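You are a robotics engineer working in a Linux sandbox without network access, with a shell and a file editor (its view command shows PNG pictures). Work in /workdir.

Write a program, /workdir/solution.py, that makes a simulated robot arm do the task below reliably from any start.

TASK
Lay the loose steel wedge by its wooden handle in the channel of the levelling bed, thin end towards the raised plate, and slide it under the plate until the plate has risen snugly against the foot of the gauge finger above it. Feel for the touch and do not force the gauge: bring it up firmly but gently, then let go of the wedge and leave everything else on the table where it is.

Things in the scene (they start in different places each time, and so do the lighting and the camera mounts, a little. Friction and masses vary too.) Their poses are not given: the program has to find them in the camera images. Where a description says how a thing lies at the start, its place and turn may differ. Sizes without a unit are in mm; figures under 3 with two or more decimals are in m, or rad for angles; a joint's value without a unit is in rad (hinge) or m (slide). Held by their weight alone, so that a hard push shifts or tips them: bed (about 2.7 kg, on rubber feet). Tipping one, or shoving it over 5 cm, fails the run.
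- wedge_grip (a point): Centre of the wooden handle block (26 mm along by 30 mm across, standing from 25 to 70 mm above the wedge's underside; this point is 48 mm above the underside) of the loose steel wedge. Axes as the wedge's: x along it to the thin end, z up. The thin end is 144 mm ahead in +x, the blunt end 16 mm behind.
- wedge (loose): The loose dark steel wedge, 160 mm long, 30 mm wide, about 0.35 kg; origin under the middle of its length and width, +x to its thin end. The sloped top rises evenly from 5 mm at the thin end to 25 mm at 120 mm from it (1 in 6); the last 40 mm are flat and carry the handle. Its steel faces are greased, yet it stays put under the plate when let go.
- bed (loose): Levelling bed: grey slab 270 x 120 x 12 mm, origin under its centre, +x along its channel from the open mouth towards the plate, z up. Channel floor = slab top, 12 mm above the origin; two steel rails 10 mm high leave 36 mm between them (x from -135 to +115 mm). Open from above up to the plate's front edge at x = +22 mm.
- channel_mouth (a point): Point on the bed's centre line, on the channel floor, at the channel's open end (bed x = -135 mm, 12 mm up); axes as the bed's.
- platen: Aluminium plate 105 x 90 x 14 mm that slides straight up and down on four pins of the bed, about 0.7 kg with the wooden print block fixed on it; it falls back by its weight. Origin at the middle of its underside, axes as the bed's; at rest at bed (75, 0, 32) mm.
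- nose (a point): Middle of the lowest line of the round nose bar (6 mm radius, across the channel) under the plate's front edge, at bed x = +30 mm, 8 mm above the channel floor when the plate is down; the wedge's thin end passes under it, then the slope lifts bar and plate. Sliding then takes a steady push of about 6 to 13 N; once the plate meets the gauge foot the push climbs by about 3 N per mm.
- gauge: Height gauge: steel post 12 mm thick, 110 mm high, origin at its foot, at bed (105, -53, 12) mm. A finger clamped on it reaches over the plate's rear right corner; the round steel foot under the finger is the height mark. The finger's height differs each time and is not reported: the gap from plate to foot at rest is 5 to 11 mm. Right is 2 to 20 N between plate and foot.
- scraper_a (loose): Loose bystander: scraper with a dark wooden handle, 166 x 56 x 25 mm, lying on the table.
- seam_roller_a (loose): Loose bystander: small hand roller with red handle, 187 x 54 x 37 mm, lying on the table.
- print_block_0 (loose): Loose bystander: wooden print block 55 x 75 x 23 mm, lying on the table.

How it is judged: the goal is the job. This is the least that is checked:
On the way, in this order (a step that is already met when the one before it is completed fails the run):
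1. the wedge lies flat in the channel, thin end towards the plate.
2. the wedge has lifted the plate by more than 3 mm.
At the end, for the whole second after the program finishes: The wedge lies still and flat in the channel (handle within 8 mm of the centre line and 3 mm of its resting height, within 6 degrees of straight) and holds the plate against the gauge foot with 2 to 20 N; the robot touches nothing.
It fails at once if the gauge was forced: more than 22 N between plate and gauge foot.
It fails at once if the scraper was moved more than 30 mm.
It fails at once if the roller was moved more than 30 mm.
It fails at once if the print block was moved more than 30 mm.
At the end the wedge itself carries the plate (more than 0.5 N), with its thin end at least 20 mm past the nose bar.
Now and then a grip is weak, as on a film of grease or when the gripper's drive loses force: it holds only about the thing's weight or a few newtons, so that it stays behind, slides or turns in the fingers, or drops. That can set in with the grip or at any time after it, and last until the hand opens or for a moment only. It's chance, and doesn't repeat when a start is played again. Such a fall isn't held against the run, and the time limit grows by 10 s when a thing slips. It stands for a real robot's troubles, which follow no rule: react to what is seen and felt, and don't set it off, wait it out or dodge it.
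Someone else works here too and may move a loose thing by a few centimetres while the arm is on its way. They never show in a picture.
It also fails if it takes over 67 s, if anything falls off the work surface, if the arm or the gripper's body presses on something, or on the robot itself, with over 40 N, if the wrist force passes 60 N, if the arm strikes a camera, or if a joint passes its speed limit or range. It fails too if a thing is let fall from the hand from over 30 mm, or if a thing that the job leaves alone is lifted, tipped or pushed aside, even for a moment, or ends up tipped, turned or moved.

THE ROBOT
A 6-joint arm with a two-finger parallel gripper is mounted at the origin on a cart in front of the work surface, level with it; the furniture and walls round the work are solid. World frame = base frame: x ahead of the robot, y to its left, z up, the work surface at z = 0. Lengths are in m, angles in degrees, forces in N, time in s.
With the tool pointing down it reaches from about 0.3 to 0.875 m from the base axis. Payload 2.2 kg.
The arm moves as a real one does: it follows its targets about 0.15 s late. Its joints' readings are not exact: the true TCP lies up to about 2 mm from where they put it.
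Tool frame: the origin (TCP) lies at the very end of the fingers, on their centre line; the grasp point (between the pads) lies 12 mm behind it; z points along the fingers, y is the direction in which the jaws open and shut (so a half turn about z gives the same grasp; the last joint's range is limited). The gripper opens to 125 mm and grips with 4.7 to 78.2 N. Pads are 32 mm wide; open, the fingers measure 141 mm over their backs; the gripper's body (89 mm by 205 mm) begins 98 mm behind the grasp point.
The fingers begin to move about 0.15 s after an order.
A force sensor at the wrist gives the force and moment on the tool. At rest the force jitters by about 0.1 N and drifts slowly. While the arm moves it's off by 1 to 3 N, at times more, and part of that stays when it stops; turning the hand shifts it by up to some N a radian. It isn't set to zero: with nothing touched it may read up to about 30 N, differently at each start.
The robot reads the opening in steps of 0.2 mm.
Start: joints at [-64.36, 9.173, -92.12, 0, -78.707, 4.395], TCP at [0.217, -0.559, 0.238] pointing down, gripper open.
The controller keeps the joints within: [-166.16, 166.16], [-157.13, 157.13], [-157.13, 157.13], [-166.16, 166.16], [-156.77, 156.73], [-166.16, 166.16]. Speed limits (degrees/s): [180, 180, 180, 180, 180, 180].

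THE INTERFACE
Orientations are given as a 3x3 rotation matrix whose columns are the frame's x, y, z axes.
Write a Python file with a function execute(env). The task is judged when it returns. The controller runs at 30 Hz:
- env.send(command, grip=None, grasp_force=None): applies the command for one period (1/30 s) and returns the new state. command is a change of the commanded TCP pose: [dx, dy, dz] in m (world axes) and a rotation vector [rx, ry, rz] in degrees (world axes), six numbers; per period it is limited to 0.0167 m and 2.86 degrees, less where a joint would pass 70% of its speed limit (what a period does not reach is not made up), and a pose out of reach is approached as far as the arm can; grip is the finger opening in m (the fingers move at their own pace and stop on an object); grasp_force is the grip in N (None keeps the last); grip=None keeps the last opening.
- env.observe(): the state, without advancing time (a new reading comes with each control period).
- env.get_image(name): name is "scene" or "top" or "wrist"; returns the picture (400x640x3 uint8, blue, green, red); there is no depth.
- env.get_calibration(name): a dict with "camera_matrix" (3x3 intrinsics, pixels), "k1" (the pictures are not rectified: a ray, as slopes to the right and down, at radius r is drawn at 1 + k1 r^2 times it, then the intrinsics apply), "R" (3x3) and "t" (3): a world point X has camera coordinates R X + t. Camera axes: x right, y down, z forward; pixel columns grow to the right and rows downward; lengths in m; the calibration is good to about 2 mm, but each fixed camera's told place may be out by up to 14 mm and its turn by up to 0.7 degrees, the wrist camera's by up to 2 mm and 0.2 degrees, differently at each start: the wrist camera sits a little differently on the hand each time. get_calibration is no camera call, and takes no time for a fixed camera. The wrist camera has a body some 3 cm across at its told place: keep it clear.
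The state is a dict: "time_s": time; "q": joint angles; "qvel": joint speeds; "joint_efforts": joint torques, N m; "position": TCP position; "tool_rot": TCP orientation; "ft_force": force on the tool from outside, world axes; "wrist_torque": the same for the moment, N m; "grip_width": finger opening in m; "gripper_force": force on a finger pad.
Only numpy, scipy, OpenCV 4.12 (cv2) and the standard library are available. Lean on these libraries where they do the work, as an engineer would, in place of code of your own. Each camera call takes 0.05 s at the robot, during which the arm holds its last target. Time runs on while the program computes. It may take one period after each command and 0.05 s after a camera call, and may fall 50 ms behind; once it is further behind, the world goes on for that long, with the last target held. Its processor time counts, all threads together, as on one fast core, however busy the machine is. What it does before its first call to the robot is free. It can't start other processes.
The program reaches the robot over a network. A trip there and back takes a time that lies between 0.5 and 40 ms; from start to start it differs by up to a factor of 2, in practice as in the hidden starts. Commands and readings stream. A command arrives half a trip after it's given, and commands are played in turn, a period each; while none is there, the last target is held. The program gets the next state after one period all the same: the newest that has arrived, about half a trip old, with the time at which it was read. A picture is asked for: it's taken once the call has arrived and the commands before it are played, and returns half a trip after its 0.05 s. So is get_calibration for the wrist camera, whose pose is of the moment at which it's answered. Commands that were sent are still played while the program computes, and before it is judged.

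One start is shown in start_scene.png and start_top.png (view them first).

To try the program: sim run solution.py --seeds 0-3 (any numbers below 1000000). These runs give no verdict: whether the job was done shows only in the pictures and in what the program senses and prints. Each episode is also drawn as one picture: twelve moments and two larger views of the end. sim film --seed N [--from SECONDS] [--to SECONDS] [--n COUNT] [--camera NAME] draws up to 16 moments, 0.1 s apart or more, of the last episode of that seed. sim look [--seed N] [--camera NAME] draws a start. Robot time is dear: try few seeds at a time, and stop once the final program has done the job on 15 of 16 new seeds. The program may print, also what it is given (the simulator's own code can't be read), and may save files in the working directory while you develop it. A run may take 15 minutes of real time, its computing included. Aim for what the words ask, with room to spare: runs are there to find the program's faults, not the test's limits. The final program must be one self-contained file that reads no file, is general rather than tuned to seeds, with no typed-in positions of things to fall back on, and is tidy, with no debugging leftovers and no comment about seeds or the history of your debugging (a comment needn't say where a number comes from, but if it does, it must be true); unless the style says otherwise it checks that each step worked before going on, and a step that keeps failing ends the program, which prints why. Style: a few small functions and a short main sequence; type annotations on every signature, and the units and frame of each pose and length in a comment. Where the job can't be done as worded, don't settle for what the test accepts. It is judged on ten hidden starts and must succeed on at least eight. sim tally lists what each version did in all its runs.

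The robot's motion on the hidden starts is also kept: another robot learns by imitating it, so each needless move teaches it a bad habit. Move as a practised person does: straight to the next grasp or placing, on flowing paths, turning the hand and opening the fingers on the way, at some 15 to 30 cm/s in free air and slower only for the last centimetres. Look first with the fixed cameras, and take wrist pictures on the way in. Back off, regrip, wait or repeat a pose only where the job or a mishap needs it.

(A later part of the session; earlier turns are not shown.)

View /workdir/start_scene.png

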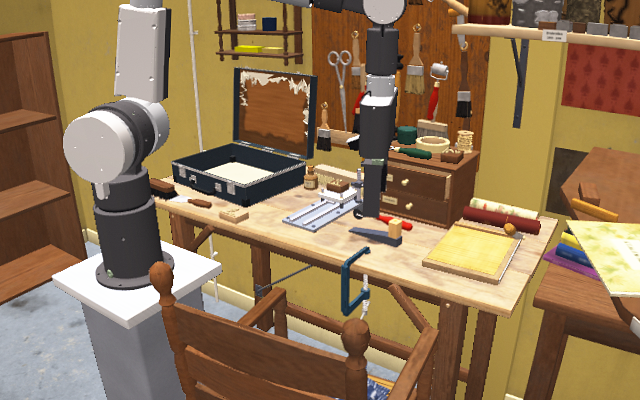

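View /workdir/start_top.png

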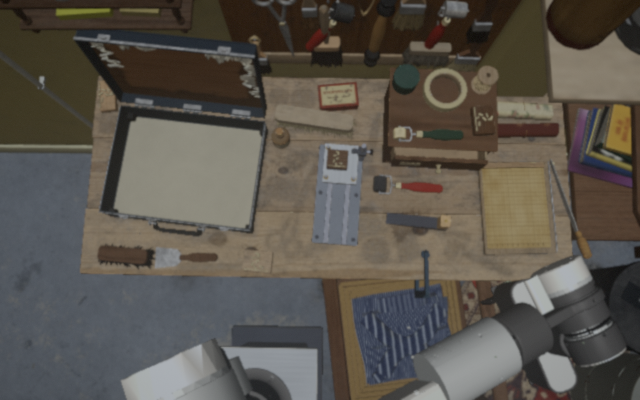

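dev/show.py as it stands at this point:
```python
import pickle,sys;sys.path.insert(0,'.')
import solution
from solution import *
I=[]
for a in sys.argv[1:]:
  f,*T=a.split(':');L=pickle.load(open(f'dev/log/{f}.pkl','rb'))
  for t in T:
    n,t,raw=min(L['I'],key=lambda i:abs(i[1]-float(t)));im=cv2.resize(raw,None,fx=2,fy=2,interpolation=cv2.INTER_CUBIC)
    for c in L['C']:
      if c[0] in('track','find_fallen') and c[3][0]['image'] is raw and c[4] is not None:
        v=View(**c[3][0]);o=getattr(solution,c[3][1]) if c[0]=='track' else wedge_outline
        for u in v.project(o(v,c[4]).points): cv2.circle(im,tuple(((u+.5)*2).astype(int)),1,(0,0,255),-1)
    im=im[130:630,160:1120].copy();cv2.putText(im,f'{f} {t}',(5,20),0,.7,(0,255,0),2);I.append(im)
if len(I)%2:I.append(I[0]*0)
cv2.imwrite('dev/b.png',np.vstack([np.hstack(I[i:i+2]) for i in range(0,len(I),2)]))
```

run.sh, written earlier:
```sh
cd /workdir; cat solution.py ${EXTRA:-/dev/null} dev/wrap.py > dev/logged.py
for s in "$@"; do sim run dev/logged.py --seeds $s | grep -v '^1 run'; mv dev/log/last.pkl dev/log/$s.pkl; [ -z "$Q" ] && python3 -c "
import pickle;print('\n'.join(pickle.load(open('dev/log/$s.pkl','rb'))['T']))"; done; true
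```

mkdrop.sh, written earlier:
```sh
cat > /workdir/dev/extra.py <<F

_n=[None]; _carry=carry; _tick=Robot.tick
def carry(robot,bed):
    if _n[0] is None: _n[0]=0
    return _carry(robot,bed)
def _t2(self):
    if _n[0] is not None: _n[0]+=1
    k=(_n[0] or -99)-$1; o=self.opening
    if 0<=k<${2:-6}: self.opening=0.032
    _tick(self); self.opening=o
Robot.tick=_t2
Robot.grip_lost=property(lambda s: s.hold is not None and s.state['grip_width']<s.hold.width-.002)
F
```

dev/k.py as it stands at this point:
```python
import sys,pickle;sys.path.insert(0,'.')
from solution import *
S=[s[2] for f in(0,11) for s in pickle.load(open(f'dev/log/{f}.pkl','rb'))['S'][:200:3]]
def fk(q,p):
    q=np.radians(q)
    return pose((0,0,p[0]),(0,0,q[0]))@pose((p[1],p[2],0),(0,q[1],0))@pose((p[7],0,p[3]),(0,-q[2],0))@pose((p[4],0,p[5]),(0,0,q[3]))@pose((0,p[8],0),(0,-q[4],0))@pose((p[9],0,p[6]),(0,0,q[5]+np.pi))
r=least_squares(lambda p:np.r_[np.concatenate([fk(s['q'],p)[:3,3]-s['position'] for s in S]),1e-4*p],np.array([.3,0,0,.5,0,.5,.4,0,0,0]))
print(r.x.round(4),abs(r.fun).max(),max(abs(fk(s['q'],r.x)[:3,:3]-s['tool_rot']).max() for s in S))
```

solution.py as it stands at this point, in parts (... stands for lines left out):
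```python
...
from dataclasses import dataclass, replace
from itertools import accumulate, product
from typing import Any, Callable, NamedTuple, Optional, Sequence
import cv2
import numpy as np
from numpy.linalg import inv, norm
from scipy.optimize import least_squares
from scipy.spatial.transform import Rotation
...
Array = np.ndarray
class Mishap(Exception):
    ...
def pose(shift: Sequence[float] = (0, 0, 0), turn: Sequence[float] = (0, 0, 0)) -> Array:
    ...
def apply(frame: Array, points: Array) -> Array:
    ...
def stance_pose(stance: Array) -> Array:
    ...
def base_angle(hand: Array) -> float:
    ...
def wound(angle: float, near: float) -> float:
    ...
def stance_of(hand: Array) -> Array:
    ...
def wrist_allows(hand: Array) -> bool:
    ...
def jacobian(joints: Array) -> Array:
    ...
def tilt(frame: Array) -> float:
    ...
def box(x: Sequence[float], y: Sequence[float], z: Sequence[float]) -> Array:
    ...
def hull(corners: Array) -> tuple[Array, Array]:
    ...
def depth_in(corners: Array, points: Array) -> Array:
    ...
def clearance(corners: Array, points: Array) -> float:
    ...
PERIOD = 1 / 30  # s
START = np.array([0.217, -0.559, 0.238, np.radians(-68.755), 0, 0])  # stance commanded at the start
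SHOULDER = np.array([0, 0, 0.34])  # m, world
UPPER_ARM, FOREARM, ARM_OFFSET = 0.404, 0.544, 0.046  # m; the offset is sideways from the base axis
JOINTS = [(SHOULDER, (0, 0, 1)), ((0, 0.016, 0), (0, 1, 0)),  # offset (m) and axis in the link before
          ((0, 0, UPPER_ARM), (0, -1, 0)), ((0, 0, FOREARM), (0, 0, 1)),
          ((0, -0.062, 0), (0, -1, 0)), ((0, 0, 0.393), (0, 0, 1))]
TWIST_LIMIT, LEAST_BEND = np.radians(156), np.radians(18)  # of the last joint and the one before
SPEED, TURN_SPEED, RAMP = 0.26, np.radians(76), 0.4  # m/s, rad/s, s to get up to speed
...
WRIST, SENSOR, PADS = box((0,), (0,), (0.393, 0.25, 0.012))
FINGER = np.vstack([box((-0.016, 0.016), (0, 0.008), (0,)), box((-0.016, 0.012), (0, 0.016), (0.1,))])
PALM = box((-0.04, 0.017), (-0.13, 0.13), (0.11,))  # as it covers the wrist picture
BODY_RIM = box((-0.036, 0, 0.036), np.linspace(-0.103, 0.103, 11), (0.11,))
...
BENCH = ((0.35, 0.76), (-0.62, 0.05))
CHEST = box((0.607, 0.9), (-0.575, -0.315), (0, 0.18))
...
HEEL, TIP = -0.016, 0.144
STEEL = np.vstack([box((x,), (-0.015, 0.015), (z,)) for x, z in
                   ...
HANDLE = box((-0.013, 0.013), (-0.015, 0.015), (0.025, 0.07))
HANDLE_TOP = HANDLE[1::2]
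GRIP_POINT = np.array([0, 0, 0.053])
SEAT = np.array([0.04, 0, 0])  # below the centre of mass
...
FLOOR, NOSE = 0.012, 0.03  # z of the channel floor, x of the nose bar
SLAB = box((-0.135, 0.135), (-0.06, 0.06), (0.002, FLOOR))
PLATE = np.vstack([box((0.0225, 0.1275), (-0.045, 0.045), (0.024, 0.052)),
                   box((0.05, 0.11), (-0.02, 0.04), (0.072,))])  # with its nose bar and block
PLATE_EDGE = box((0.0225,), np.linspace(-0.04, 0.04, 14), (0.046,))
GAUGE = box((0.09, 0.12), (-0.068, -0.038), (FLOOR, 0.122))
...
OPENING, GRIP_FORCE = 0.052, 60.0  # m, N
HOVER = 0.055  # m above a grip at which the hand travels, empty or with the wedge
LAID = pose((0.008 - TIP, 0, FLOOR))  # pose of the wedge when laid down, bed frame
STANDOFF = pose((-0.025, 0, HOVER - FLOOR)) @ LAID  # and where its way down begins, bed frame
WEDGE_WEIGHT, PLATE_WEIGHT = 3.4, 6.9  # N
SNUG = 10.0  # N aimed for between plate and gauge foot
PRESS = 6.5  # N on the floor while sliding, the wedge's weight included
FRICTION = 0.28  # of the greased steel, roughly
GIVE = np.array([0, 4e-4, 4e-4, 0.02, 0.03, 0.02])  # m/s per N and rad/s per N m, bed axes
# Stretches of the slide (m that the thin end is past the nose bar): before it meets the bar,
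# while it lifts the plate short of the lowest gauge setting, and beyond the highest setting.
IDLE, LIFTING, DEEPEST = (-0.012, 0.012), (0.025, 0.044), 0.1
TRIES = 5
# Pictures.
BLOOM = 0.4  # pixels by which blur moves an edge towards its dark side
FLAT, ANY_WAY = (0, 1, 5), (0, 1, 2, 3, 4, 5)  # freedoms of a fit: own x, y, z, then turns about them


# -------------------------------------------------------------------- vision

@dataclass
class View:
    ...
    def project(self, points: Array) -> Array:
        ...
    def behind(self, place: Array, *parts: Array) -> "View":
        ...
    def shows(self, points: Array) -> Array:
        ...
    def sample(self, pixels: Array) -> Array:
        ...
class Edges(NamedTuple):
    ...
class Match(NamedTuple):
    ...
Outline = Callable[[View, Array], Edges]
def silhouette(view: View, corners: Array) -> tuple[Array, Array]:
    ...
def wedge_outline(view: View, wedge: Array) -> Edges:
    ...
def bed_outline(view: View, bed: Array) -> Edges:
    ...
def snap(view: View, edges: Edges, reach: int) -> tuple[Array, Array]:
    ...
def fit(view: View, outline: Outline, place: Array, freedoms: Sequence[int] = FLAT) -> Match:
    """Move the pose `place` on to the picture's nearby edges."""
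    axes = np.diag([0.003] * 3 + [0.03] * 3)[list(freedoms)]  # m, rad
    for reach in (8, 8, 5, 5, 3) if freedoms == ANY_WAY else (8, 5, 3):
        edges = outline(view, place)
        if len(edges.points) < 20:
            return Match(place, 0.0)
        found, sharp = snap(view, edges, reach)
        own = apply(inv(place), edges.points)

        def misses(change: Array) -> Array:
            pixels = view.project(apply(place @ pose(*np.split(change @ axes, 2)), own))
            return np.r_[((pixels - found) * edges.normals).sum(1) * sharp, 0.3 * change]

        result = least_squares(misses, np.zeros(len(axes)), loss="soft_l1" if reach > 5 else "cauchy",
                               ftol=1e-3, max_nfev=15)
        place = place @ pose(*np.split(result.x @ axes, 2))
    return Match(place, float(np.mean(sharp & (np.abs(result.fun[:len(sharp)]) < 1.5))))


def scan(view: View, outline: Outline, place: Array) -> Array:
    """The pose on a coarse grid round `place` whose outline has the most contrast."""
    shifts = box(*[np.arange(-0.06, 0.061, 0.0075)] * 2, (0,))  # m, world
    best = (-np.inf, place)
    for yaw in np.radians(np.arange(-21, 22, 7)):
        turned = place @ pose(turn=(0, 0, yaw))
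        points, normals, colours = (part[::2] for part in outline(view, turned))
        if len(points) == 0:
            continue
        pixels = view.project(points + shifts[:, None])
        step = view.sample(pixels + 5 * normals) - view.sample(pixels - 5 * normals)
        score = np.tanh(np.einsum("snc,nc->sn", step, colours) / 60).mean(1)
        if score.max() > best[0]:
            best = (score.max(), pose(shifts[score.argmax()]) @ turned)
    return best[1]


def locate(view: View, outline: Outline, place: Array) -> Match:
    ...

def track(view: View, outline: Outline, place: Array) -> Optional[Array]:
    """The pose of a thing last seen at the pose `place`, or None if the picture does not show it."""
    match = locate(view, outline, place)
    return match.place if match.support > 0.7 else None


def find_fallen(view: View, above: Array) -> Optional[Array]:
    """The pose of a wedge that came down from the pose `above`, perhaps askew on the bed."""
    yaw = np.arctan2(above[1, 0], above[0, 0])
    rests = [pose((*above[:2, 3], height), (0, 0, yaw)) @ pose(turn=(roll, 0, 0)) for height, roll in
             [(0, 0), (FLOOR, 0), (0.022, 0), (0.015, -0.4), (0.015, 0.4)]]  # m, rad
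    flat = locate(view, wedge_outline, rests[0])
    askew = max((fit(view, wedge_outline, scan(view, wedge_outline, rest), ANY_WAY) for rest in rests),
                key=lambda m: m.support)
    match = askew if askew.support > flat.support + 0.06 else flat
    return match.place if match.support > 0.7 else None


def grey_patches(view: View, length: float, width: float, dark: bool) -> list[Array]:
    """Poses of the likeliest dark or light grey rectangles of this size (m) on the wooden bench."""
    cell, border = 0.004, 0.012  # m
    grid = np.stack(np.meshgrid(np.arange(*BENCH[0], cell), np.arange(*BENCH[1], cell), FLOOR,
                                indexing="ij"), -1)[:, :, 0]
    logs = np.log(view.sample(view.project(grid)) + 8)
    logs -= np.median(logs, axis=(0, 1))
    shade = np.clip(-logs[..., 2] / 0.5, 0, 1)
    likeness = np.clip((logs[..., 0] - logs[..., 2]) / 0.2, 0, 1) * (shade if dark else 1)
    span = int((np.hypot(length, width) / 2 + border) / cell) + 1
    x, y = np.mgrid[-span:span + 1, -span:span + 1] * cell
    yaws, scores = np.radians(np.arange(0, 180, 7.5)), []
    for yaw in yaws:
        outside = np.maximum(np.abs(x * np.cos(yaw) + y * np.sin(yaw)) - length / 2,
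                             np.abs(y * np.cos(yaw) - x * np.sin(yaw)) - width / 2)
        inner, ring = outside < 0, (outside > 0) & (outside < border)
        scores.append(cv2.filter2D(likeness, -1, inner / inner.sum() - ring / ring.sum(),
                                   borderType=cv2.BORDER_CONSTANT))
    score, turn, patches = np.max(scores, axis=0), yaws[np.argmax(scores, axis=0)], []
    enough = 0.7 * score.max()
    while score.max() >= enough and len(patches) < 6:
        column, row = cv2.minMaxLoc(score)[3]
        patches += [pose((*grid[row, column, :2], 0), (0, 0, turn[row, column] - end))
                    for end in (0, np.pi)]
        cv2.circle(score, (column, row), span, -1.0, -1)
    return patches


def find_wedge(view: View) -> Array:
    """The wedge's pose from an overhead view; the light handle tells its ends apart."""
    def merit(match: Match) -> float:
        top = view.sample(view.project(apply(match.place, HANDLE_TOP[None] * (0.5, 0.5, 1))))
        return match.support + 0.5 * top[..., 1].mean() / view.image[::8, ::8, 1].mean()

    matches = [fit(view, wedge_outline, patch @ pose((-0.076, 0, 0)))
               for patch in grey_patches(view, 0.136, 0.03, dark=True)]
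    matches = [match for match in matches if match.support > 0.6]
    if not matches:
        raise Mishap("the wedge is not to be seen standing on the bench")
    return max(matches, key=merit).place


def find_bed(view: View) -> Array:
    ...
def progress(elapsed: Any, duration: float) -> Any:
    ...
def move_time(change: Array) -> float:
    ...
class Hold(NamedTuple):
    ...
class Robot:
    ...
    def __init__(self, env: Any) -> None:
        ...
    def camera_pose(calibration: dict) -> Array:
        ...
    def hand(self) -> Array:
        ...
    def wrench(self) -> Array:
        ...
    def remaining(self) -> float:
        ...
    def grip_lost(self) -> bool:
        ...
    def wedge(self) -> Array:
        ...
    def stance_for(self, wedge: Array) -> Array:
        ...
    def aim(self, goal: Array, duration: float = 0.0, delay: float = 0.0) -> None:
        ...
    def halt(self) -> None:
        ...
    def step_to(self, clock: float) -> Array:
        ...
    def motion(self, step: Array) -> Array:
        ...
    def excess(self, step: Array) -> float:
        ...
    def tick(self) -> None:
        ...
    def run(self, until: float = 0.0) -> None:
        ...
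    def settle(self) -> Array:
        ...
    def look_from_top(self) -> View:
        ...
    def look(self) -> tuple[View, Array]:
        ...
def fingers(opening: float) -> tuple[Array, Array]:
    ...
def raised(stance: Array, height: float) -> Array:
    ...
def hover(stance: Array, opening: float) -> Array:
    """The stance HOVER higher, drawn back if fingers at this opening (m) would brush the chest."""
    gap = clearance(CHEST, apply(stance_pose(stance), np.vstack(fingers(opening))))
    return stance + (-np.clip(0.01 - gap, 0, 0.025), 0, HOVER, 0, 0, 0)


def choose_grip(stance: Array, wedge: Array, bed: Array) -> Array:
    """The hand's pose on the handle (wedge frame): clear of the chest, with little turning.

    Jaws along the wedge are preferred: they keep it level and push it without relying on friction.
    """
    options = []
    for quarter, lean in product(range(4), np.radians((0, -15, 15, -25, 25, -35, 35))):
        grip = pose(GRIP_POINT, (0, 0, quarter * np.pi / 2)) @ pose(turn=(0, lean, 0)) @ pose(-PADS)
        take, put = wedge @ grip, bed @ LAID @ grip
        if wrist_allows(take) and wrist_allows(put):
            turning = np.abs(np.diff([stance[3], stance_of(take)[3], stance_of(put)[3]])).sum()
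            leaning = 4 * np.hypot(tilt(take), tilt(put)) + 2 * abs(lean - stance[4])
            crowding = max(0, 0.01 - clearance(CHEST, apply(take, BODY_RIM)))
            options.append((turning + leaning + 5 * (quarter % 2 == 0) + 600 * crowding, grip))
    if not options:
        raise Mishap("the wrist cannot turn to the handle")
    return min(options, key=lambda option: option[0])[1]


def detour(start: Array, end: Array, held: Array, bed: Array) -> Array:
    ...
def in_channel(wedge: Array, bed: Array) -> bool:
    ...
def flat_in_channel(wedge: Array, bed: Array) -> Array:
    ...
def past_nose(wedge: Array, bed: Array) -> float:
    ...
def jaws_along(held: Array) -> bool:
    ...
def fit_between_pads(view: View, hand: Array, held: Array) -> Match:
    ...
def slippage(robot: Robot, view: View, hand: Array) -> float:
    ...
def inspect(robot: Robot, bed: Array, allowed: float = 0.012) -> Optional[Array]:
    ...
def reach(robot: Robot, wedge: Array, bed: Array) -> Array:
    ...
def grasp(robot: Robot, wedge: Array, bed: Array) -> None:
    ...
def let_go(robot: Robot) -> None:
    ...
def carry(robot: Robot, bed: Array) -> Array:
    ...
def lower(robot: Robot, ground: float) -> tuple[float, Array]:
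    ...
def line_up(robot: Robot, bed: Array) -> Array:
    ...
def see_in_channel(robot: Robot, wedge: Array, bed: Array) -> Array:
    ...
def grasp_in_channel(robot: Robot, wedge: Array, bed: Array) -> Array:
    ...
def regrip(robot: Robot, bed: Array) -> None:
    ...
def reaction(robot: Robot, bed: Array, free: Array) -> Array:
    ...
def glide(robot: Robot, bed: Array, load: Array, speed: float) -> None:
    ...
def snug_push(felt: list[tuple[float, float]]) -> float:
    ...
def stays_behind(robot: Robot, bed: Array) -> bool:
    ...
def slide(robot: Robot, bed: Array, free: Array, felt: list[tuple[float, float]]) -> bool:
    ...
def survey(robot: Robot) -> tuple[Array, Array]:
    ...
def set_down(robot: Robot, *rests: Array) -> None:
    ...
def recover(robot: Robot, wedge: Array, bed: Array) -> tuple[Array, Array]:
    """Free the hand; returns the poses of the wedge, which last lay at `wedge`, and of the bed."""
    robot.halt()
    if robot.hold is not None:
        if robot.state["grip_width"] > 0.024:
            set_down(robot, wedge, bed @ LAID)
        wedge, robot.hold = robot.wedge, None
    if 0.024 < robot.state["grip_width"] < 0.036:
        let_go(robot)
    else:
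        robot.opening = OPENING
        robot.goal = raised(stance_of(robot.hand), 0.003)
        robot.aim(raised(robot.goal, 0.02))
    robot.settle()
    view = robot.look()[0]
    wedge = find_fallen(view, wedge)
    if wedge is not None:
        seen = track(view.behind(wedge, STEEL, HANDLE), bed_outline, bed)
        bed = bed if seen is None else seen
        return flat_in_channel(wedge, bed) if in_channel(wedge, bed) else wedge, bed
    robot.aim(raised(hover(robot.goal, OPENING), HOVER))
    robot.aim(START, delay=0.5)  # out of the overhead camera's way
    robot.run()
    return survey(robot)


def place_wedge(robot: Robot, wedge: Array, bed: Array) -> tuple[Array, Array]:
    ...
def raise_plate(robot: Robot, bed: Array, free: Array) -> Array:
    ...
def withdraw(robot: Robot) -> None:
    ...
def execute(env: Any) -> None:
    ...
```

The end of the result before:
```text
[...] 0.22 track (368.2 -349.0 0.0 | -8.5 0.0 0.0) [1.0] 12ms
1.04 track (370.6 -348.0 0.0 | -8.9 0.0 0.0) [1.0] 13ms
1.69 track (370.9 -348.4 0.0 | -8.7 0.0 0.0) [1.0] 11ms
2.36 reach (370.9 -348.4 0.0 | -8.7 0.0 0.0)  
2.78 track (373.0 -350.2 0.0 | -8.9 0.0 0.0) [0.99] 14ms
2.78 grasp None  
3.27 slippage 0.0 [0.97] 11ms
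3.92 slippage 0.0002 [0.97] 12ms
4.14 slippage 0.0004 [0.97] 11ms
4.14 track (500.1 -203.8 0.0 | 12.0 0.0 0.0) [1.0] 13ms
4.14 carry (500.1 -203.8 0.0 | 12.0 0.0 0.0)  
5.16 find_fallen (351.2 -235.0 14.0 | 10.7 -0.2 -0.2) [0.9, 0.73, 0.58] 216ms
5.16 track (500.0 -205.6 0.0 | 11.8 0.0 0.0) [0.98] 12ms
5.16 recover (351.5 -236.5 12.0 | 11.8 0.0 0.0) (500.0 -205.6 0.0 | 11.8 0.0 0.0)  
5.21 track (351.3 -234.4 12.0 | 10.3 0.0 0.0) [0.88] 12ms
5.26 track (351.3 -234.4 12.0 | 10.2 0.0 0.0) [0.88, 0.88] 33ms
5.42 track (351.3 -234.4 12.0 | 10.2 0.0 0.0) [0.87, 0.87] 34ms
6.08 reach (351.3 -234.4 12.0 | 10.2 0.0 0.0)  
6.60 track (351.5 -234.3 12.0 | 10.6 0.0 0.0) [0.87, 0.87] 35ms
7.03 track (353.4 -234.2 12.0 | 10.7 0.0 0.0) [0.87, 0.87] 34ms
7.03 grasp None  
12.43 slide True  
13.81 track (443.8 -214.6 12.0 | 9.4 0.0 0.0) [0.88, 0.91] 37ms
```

```bash
cd /workdir; python3 dev/show.py 23:5.4:6.25:6.92:7.8 25:7.56:8.1; python3 -c "
import pickle
for c,k,s in pickle.load(open('dev/log/25.pkl','rb'))['S']:
  if 6.9<s['time_s']<7.8: print(s['time_s'],round(s['grip_width'],4),round(s['gripper_force'],1),s['position'][2].round(4),s['ft_force'].round(1))"
```

View /workdir/dev/b.png

```text
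6.9083 0.0329 0.0 0.0422 [-0.  -5.7  0.1]
6.9417 0.0258 59.8 0.0422 [-0.4 -4.   8.8]
6.975 0.0258 60.0 0.0423 [-0.  -5.5  1.3]
7.0083 0.0258 60.0 0.0423 [-0.3 -5.4  2. ]
7.1 0.0258 60.0 0.0422 [-0.3 -5.2  3. ]
7.1333 0.0258 60.0 0.0422 [-0.8 -5.1  2.7]
7.1667 0.0258 33.9 0.0422 [-0.7 -5.2  2.9]
7.2 0.0258 29.6 0.0422 [-0.6 -5.3  3.2]
7.2333 0.0258 28.6 0.0422 [-0.5 -5.   2.9]
7.2667 0.0258 28.4 0.0422 [-0.  -5.6  0. ]
7.3 0.0258 28.3 0.0423 [ 2.4 -6.2 -3.7]
7.3333 0.0258 28.3 0.0432 [ 0.9 -5.1 -4.3]
7.3667 0.0258 28.3 0.0448 [-1.3 -5.2 -4.7]
7.4 0.0258 28.3 0.0474 [-1.7 -5.4 -5.4]
7.4333 0.0258 28.3 0.0512 [-2.  -5.1 -4.8]
7.4667 0.0258 28.3 0.0561 [-1.6 -5.  -3.7]
7.5 0.0258 28.3 0.0618 [-0.3 -4.1 -3.5]
7.5917 0.0144 0.0 0.0771 [-1.1 -4.7  1.4]
7.625 0.0071 0.0 0.0812 [ 0.6 -6.5  0.9]
7.6583 0.0035 0.0 0.0837 [ 1.3 -5.5  1.2]
7.6917 0.0018 0.0 0.0846 [ 0.8 -5.9  2.1]
7.725 0.0008 0.0 0.0839 [ 1.6 -5.9  0.3]
7.7583 0.0008 0.0 0.083 [-0.1 -5.9 -1.9]
7.7917 0.0049 0.0 0.0828 [-1.3 -5.  -1.4]
```

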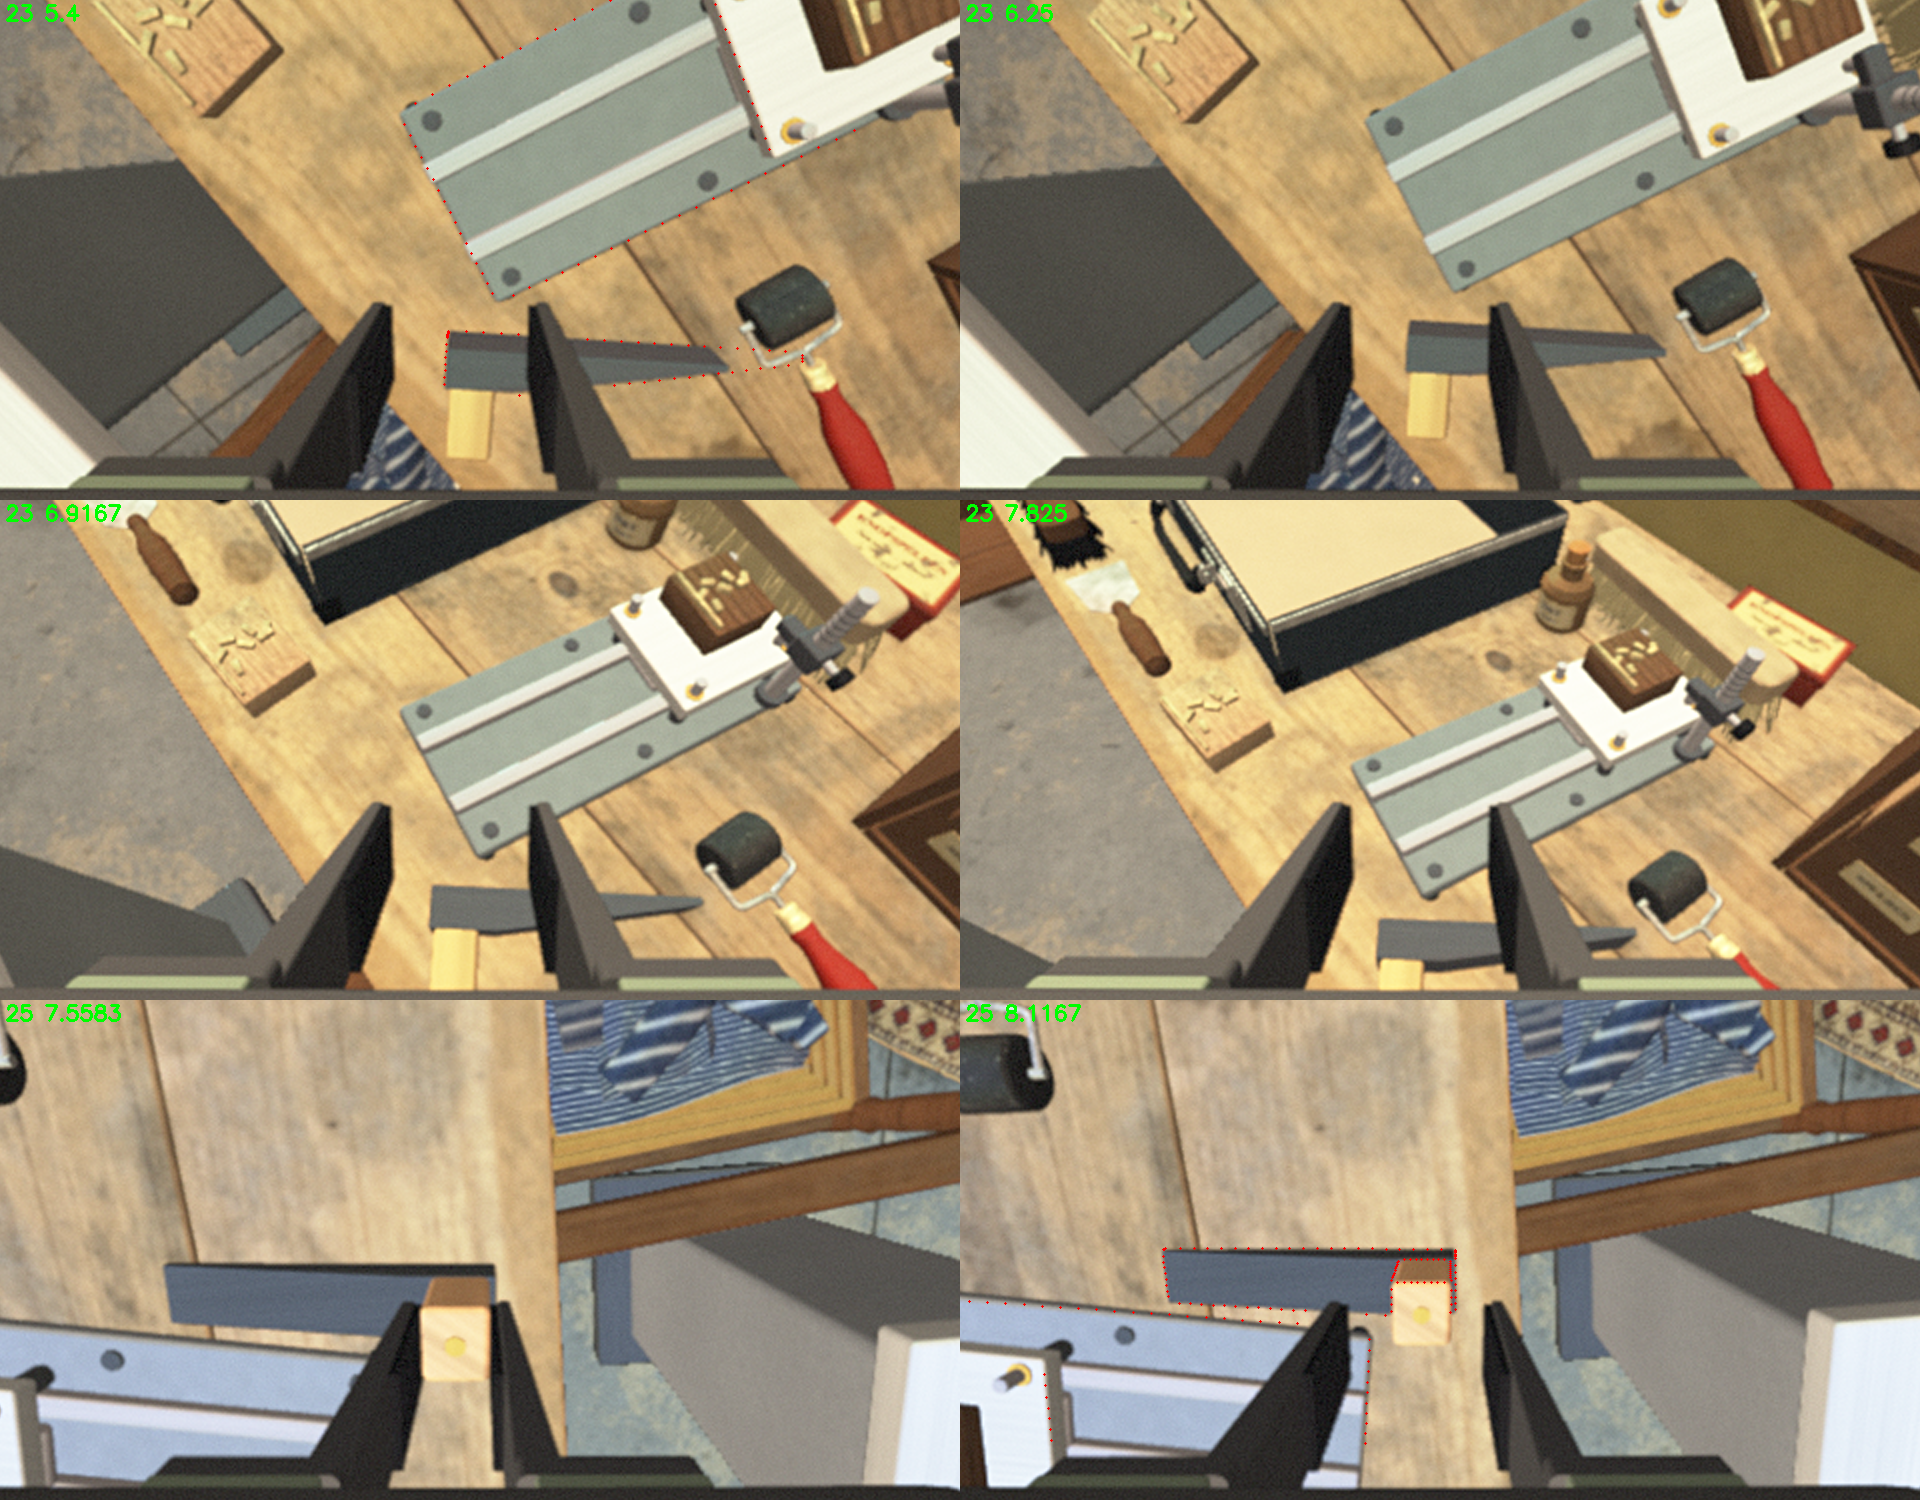

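```bash
cd /workdir; python3 - <<'E'
s=open('solution.py').read()
def rep(a,b):
    global s
    assert s.count(a)==1,(a,s.count(a)); s=s.replace(a,b)
def between(a,b,new):
    global s
    i=s.index(a);j=s.index(b,i) if b else len(s); s=s[:i]+new+s[j:]
rep("def box(",'''def levelled(frame: Array) -> Array:
    """The pose with the same origin and heading as `frame`, but with z straight up."""
    return pose(frame[:3, 3], (0, 0, np.arctan2(frame[1, 0], frame[0, 0])))


def box(''')
rep("# freedoms of a fit: own x, y, z, then turns about them","# freedoms of a fit: levelled x, y, z, turns about them")
rep("        own = apply(inv(place), edges.points)\n","        frame = levelled(place)\n        own = apply(inv(frame), edges.points)\n")
rep("apply(place @ pose(*np.split(change","apply(frame @ pose(*np.split(change")
rep("place = place @ pose(*np.split(result.x @ axes, 2))","place = frame @ pose(*np.split(result.x @ axes, 2)) @ inv(frame) @ place")
rep("turned = place @ pose(turn=(0, 0, yaw))","turned = pose(place[:3, 3], (0, 0, yaw)) @ pose(-place[:3, 3]) @ place")
between("def find_fallen","def grey_patches",'''def find_fallen(view: View, above: Array) -> Optional[Array]:
    """The pose of a wedge that came down from the pose `above`: upright, on its side or askew."""
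    def rest(height: float, roll: float) -> Array:  # m above the bench, rad
        return levelled(above) @ pose((0, 0, height - above[2, 3]), (roll, 0, 0))

    matches = [locate(view, wedge_outline, rest(*guess))
               for guess in [(0, 0), (0.015, -np.pi / 2), (0.015, np.pi / 2)]]
    for guess in [(0, 0), (FLOOR, 0), (0.022, 0), (0.015, -0.4), (0.015, 0.4), (0.022, -1.4), (0.022, 1.4)]:
        place, support = fit(view, wedge_outline, scan(view, wedge_outline, rest(*guess)), ANY_WAY)
        if -0.006 < apply(place, STEEL)[:, 2].min() < 0.028:
            matches.append(Match(place, support - 0.06))  # a freer fit has to do better
    match = max(matches, key=lambda m: m.support)
    return match.place if match.support > 0.7 else None


''')
rep("    matches = [match for match in matches if match.support > 0.6]","    matches = [m for m in matches if m.support > 0.6 and clearance(CHEST, apply(m.place, STEEL)) > -0.03]")
rep("np.clip(0.01 - gap, 0, 0.025)","np.clip(0.01 - gap, 0, 0.05)")
rep('''    for quarter, lean in product(range(4), np.radians((0, -15, 15, -25, 25, -35, 35))):
        grip = pose(GRIP_POINT, (0''','''    toppled = tilt(wedge) > 1
    point = GRIP_POINT + (0, 0.01 * wedge[2, 1] * toppled, 0)  # keeps the fingertips off the bench
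    leans = (-45, 45, -55, 55) if toppled else (0, -15, 15, -25, 25, -35, 35)  # degrees
    for quarter, lean in product(range(4), np.radians(leans)):
        grip = pose(point, (0''')
rep("if wrist_allows(take) and wrist_allows(put):","if tilt(take) < 1.1 and wrist_allows(take) and wrist_allows(put):")
open('solution.py','w').write(s)
E
cat > dev/t7.py <<'E'
import pickle,sys,time;sys.path.insert(0,'.')
from solution import *
for f in (3,7,13,14,23,25,44):
  for c in pickle.load(open(f'dev/log/{f}.pkl','rb'))['C']:
    if c[0]=='find_fallen':
      t=time.time();x=find_fallen(View(**c[3][0]),c[3][1]);print(f,round(time.time()-t,2),x is not None and ((x[:3,3]*1e3).round(),Rotation.from_matrix(x[:3,:3]).as_euler('ZYX',degrees=True).round(1)))
E
OMP_NUM_THREADS=1 python3 dev/t7.py
for a in "23 36" "18 26" "21 52"; do set -- $a; bash dev/mkdrop.sh $2 4; EXTRA=dev/extra.py bash dev/run.sh $1 | grep -v -e ' fit ' -e detour -e 'None \[0.0, 0.0'; done
```

```text
3 0.34 (array([ 362., -267.,    0.]), array([-7.2,  0. ,  0. ]))
7 0.36 (array([ 390., -121.,   10.]), array([-6.7, -6.8,  0. ]))
13 0.36 (array([ 400., -160.,   13.]), array([-6.6, -0.3, -0.5]))
14 0.36 (array([ 447., -258.,    0.]), array([-49.4,   0. ,   0. ]))
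23 0.39 False
23 0.32 (array([ 402., -207.,   15.]), array([-40.2,   0. ,  90. ]))
25 0.37 (array([ 382., -207.,    0.]), array([-4.5,  0. ,  0. ]))
25 0.31 (array([ 385., -206.,    0.]), array([-4.8,  0. ,  0. ]))
44 0.35 (array([ 351., -235.,   14.]), array([10.5, -0.2, -0.1]))
seed 23: ran (33.51 s, 2.71 s of it while the program computed)
  peaks (forces smoothed over 0.04 s; joint_speed as a share of its limit): {'wrist_N': 6.41, 'joint_speed': 0.37}; upsets: ['wedge was moved 27 mm at 1.0 s']
  printed:
    Mishap: the fingers lost their hold.
    Mishap: the wrist camera does not show the wedge where it was.
    Mishap: the wrist camera does not show the wedge where it was.
    Mishap: the wrist camera does not show the wedge where it was.
    Mishap: the wrist camera does not show the wedge where it was.
    Stopped: the wedge could not be laid in the channel in 5 tries.
seed 23 drawn, picture: /workdir/pics/film_31_23.png
0.12 find_wedge (428.3 -258.9 0.0 | -96.3 0.0 0.0)  86ms
0.17 find_bed (570.1 -169.9 0.0 | -10.1 0.0 0.0)  84ms
0.23 track (426.0 -248.1 0.0 | -94.1 0.0 0.0) [1.0] 15ms
1.45 track (447.7 -231.8 0.0 | -94.6 0.0 0.0) [0.18, 0.92] 39ms
2.11 track (446.2 -233.5 0.0 | -94.2 0.0 0.0) [0.89] 12ms
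2.77 reach (446.2 -233.5 0.0 | -94.2 0.0 0.0)  
3.21 track (446.1 -235.5 0.0 | -94.2 0.0 0.0) [1.0] 13ms
3.21 grasp None  
3.71 slippage 0.0008 [1.0] 11ms
3.71 track (569.7 -159.2 0.0 | -9.9 0.0 0.0) [0.26, 0.83] 41ms
4.39 slippage 0.0007 [1.0] 11ms
4.39 track (568.1 -158.7 0.0 | -9.3 0.0 0.0) [0.94] 16ms
5.80 find_fallen None [0.82, 0.64, 0.63] 423ms
8.51 find_wedge (490.6 -307.9 0.0 | 138.4 0.0 0.0)  83ms
8.57 find_bed (570.1 -169.8 0.0 | -10.0 0.0 0.0)  80ms
8.57 recover (490.6 -307.9 0.0 | 138.4 0.0 0.0) (570.1 -169.8 0.0 | -10.0 0.0 0.0)  
8.62 track None [0.34, 0.45] 39ms
9.86 track None [0.35, 0.32] 41ms
10.53 track None [0.3, 0.26] 39ms
10.68 track None [0.41, 0.41] 44ms
10.84 track None [0.39, 0.39] 43ms
10.90 track None [0.39, 0.39] 41ms
11.76 find_fallen None [0.51, 0.46, 0.31] 419ms
14.39 find_wedge (490.5 -308.1 0.0 | 138.3 0.0 0.0)  84ms
14.45 find_bed (570.0 -170.0 0.0 | -10.1 0.0 0.0)  85ms
14.45 recover (490.5 -308.1 0.0 | 138.3 0.0 0.0) (570.0 -170.0 0.0 | -10.1 0.0 0.0)  
14.50 track None [0.31, 0.46] 36ms
15.72 track None [0.18, 0.31] 42ms
16.38 track None [0.3, 0.32] 42ms
16.55 track None [0.39, 0.39] 48ms
16.77 track None [0.39, 0.39] 44ms
16.82 track None [0.38, 0.37] 39ms
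17.73 find_fallen None [0.46, 0.38, 0.33] 426ms
20.30 find_wedge (490.7 -307.7 0.0 | 138.5 0.0 0.0)  82ms
20.36 find_bed (570.0 -169.8 0.0 | -10.0 0.0 0.0)  83ms
20.36 recover (490.7 -307.7 0.0 | 138.5 0.0 0.0) (570.0 -169.8 0.0 | -10.0 0.0 0.0)  
20.42 track None [0.31, 0.49] 40ms
21.65 track None [0.26, 0.35] 44ms
22.32 track None [0.32, 0.25] 41ms
22.48 track None [0.42, 0.42] 40ms
22.63 track None [0.41, 0.41] 43ms
22.69 track None [0.39, 0.39] 43ms
23.63 find_fallen None [0.44, 0.41, 0.42] 412ms
26.22 find_wedge (490.8 -307.6 0.0 | 138.5 0.0 0.0)  85ms
26.27 find_bed (570.1 -169.9 0.0 | -10.0 0.0 0.0)  82ms
26.27 recover (490.8 -307.6 0.0 | 138.5 0.0 0.0) (570.1 -169.9 0.0 | -10.0 0.0 0.0)  
26.32 track None [0.28, 0.46] 36ms
27.55 track None [0.35, 0.32] 43ms
28.21 track None [0.31, 0.33] 45ms
28.38 track None [0.39, 0.39] 43ms
28.54 track None [0.38, 0.38] 43ms
28.60 track None [0.39, 0.39] 40ms
29.48 find_fallen None [0.43, 0.39, 0.5] 412ms
32.05 find_wedge (490.3 -307.9 0.0 | 138.3 0.0 0.0)  82ms
32.10 find_bed (570.1 -169.7 0.0 | -10.0 0.0 0.0)  84ms
32.10 recover (490.3 -307.9 0.0 | 138.3 0.0 0.0) (570.1 -169.7 0.0 | -10.0 0.0 0.0)  
seed 18: ran (33.07 s, 2.33 s of it while the program computed)
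  peaks (forces smoothed over 0.04 s; joint_speed as a share of its limit): {'wrist_N': 6.82, 'joint_speed': 0.4}; upsets: ['wedge was moved 35 mm at 1.5 s']
  printed:
    Mishap: the fingers lost their hold.
    Mishap: the fingers closed to 0 mm, which is not the handle.
    Mishap: the wrist camera does not show the wedge where it was.
    Mishap: the wrist camera does not show the wedge where it was.
    Mishap: the wrist camera does not show the wedge where it was.
    Stopped: the wedge could not be laid in the channel in 5 tries.
seed 18 drawn, picture: /workdir/pics/film_32_18.png
0.11 find_wedge (391.3 -222.7 0.0 | -25.7 0.0 0.0)  88ms
0.17 find_bed (558.8 -142.7 0.0 | -10.4 0.0 0.0)  87ms
0.22 track (387.8 -230.9 0.0 | -26.4 0.0 0.0) [1.0] 14ms
1.41 track (390.1 -229.8 0.0 | -26.5 0.0 0.0) [1.0] 14ms
2.06 track (400.3 -196.3 0.0 | -26.4 0.0 0.0) [0.22, 0.81] 40ms
2.52 track (400.3 -195.8 0.0 | -26.2 0.0 0.0) [0.83, 0.83] 39ms
3.18 reach (400.3 -195.8 0.0 | -26.2 0.0 0.0)  
3.60 track (400.7 -197.7 0.0 | -26.2 0.0 0.0) [0.92] 13ms
3.60 grasp None  
4.09 slippage 0.0002 [0.92] 11ms
4.09 track (558.1 -149.1 0.0 | -10.6 0.0 0.0) [1.0] 13ms
4.64 slippage 0.0006 [0.97] 11ms
4.64 track (557.6 -148.2 0.0 | -10.3 0.0 0.0) [0.98] 12ms
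4.64 carry (557.6 -148.2 0.0 | -10.3 0.0 0.0)  
5.78 find_fallen (368.4 -117.2 24.0 | -8.1 1.5 16.4) [0.85, 0.68, 0.75] 401ms
5.78 track (556.7 -150.9 0.0 | -10.4 0.0 0.0) [1.0] 11ms
5.78 recover (368.4 -117.2 24.0 | -8.1 1.5 16.4) (556.7 -150.9 0.0 | -10.4 0.0 0.0)  
5.83 track (368.7 -117.4 24.0 | -8.0 1.5 16.4) [0.8, 0.8] 33ms
5.88 track (368.5 -117.4 24.0 | -8.0 1.5 16.4) [0.8, 0.8] 31ms
6.34 track (365.7 -119.3 24.0 | -7.6 1.5 16.4) [0.85, 0.85] 38ms
7.01 reach (365.7 -119.3 24.0 | -7.6 1.5 16.4)  
8.41 find_fallen None [0.63, 0.74, 0.58] 389ms
11.18 find_wedge (529.2 -132.6 0.0 | 173.2 0.0 0.0)  87ms
11.24 find_bed (559.0 -142.8 0.0 | -10.5 0.0 0.0)  84ms
11.24 recover (529.2 -132.6 0.0 | 173.2 0.0 0.0) (559.0 -142.8 0.0 | -10.5 0.0 0.0)  
13.73 track None [0.41, 0.36] 40ms
13.89 track None [0.33, 0.4] 38ms
14.04 track None [0.28, 0.47] 40ms
14.10 track None [0.44, 0.44] 39ms
14.95 find_fallen None [0.58, 0.53, 0.48] 416ms
17.98 find_wedge (529.3 -132.0 0.0 | 173.5 0.0 0.0)  88ms
18.04 find_bed (559.0 -142.8 0.0 | -10.5 0.0 0.0)  84ms
18.04 recover (529.3 -132.0 0.0 | 173.5 0.0 0.0) (559.0 -142.8 0.0 | -10.5 0.0 0.0)  
20.54 track None [0.4, 0.4] 39ms
20.69 track None [0.34, 0.45] 40ms
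20.85 track None [0.27, 0.47] 38ms
20.90 track None [0.28, 0.52] 40ms
21.77 find_fallen None [0.55, 0.52, 0.44] 430ms
24.80 find_wedge (529.4 -132.4 0.0 | 173.3 0.0 0.0)  89ms
24.86 find_bed (559.1 -142.8 0.0 | -10.5 0.0 0.0)  85ms
24.86 recover (529.4 -132.4 0.0 | 173.3 0.0 0.0) (559.1 -142.8 0.0 | -10.5 0.0 0.0)  
26.70 track None [0.0, 0.41] 23ms
27.35 track None [0.34, 0.42] 39ms
27.51 track None [0.32, 0.43] 39ms
27.66 track None [0.28, 0.47] 38ms
27.72 track None [0.29, 0.52] 40ms
28.58 find_fallen None [0.6, 0.43, 0.43] 420ms
31.62 find_wedge (529.2 -132.9 0.0 | 173.0 0.0 0.0)  81ms
31.68 find_bed (559.1 -142.7 0.0 | -10.5 0.0 0.0)  82ms
31.68 recover (529.2 -132.9 0.0 | 173.0 0.0 0.0) (559.1 -142.7 0.0 | -10.5 0.0 0.0)  
seed 21: ran (21.07 s, 0.41 s of it while the program computed)
  peaks (forces smoothed over 0.04 s; joint_speed as a share of its limit): {'wrist_N': 13.67, 'joint_speed': 0.39}
  printed:
    Mishap: the wedge slipped in the fingers.
    idle 0.9 lift 5.1 target 11.3 past 66.7 [-12.03  -0.69   8.35   0.03  -0.16   0.02] (-0.5 -1.1 -41.7 | -89.8 -0.0 -0.0) (-47.3 0.1 12.1 | 0.1 -0.1 -0.2)
    Done: the plate is snug, with the thin end 66 mm past the nose bar.
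seed 21 drawn, picture: /workdir/pics/film_33_21.png
0.11 find_wedge (532.9 -264.8 0.0 | -132.3 0.0 0.0)  83ms
0.17 find_bed (549.6 -135.5 0.0 | -10.2 0.0 0.0)  83ms
0.23 track (516.7 -275.6 0.0 | -131.6 0.0 0.0) [1.0] 15ms
1.58 track (517.1 -275.4 0.0 | -131.4 0.0 0.0) [1.0] 11ms
2.25 track (518.2 -274.1 0.0 | -131.3 0.0 0.0) [0.98] 12ms
2.92 reach (518.2 -274.1 0.0 | -131.3 0.0 0.0)  
3.34 track (517.3 -274.6 0.0 | -131.1 0.0 0.0) [1.0] 13ms
3.34 grasp None  
3.83 slippage 0.0049 [0.97] 13ms
5.30 lower 0.0018 [-5.1206e+00  5.3990e+00 -4.3527e+00  6.0000e-04 -2.1270e-01  1.3880e-01]  
6.73 find_fallen (518.6 -273.4 0.0 | -131.1 0.0 0.0) [0.98, 0.54, 0.52] 347ms
6.73 track (534.3 -146.8 0.0 | -10.1 0.0 0.0) [0.4, 1.0] 37ms
6.73 recover (518.6 -273.4 0.0 | -131.1 0.0 0.0) (534.3 -146.8 0.0 | -10.1 0.0 0.0)  
6.78 track (518.6 -273.5 0.0 | -131.1 0.0 0.0) [0.97] 11ms
7.45 reach (518.6 -273.5 0.0 | -131.1 0.0 0.0)  
7.88 track (518.1 -274.3 0.0 | -131.0 0.0 0.0) [1.0] 11ms
7.88 grasp None  
8.37 slippage 0.0001 [1.0] 10ms
8.37 track (534.5 -147.0 0.0 | -10.1 0.0 0.0) [1.0] 13ms
8.80 slippage 0.0001 [1.0] 11ms
8.80 track (532.8 -146.6 0.0 | -9.8 0.0 0.0) [1.0] 12ms
9.56 slippage 0.0001 [1.0] 13ms
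9.56 track (535.0 -149.6 0.0 | -10.3 0.0 0.0) [0.95] 14ms
10.32 slippage 0.0002 [1.0] 12ms
10.32 track (536.3 -149.8 0.0 | -10.3 0.0 0.0) [1.0] 12ms
10.32 carry (536.3 -149.8 0.0 | -10.3 0.0 0.0)  
11.05 slippage 0.0001 [1.0] 12ms
11.05 track (536.9 -149.5 0.0 | -10.4 0.0 0.0) [0.96] 11ms
11.85 lower -0.0 [-7.2712  4.1251 -4.8311  0.0193  0.0165 -0.289 ]  
18.42 slide True  
19.77 track (489.5 -140.6 12.0 | -10.0 0.0 0.0) [0.93] 12ms
```

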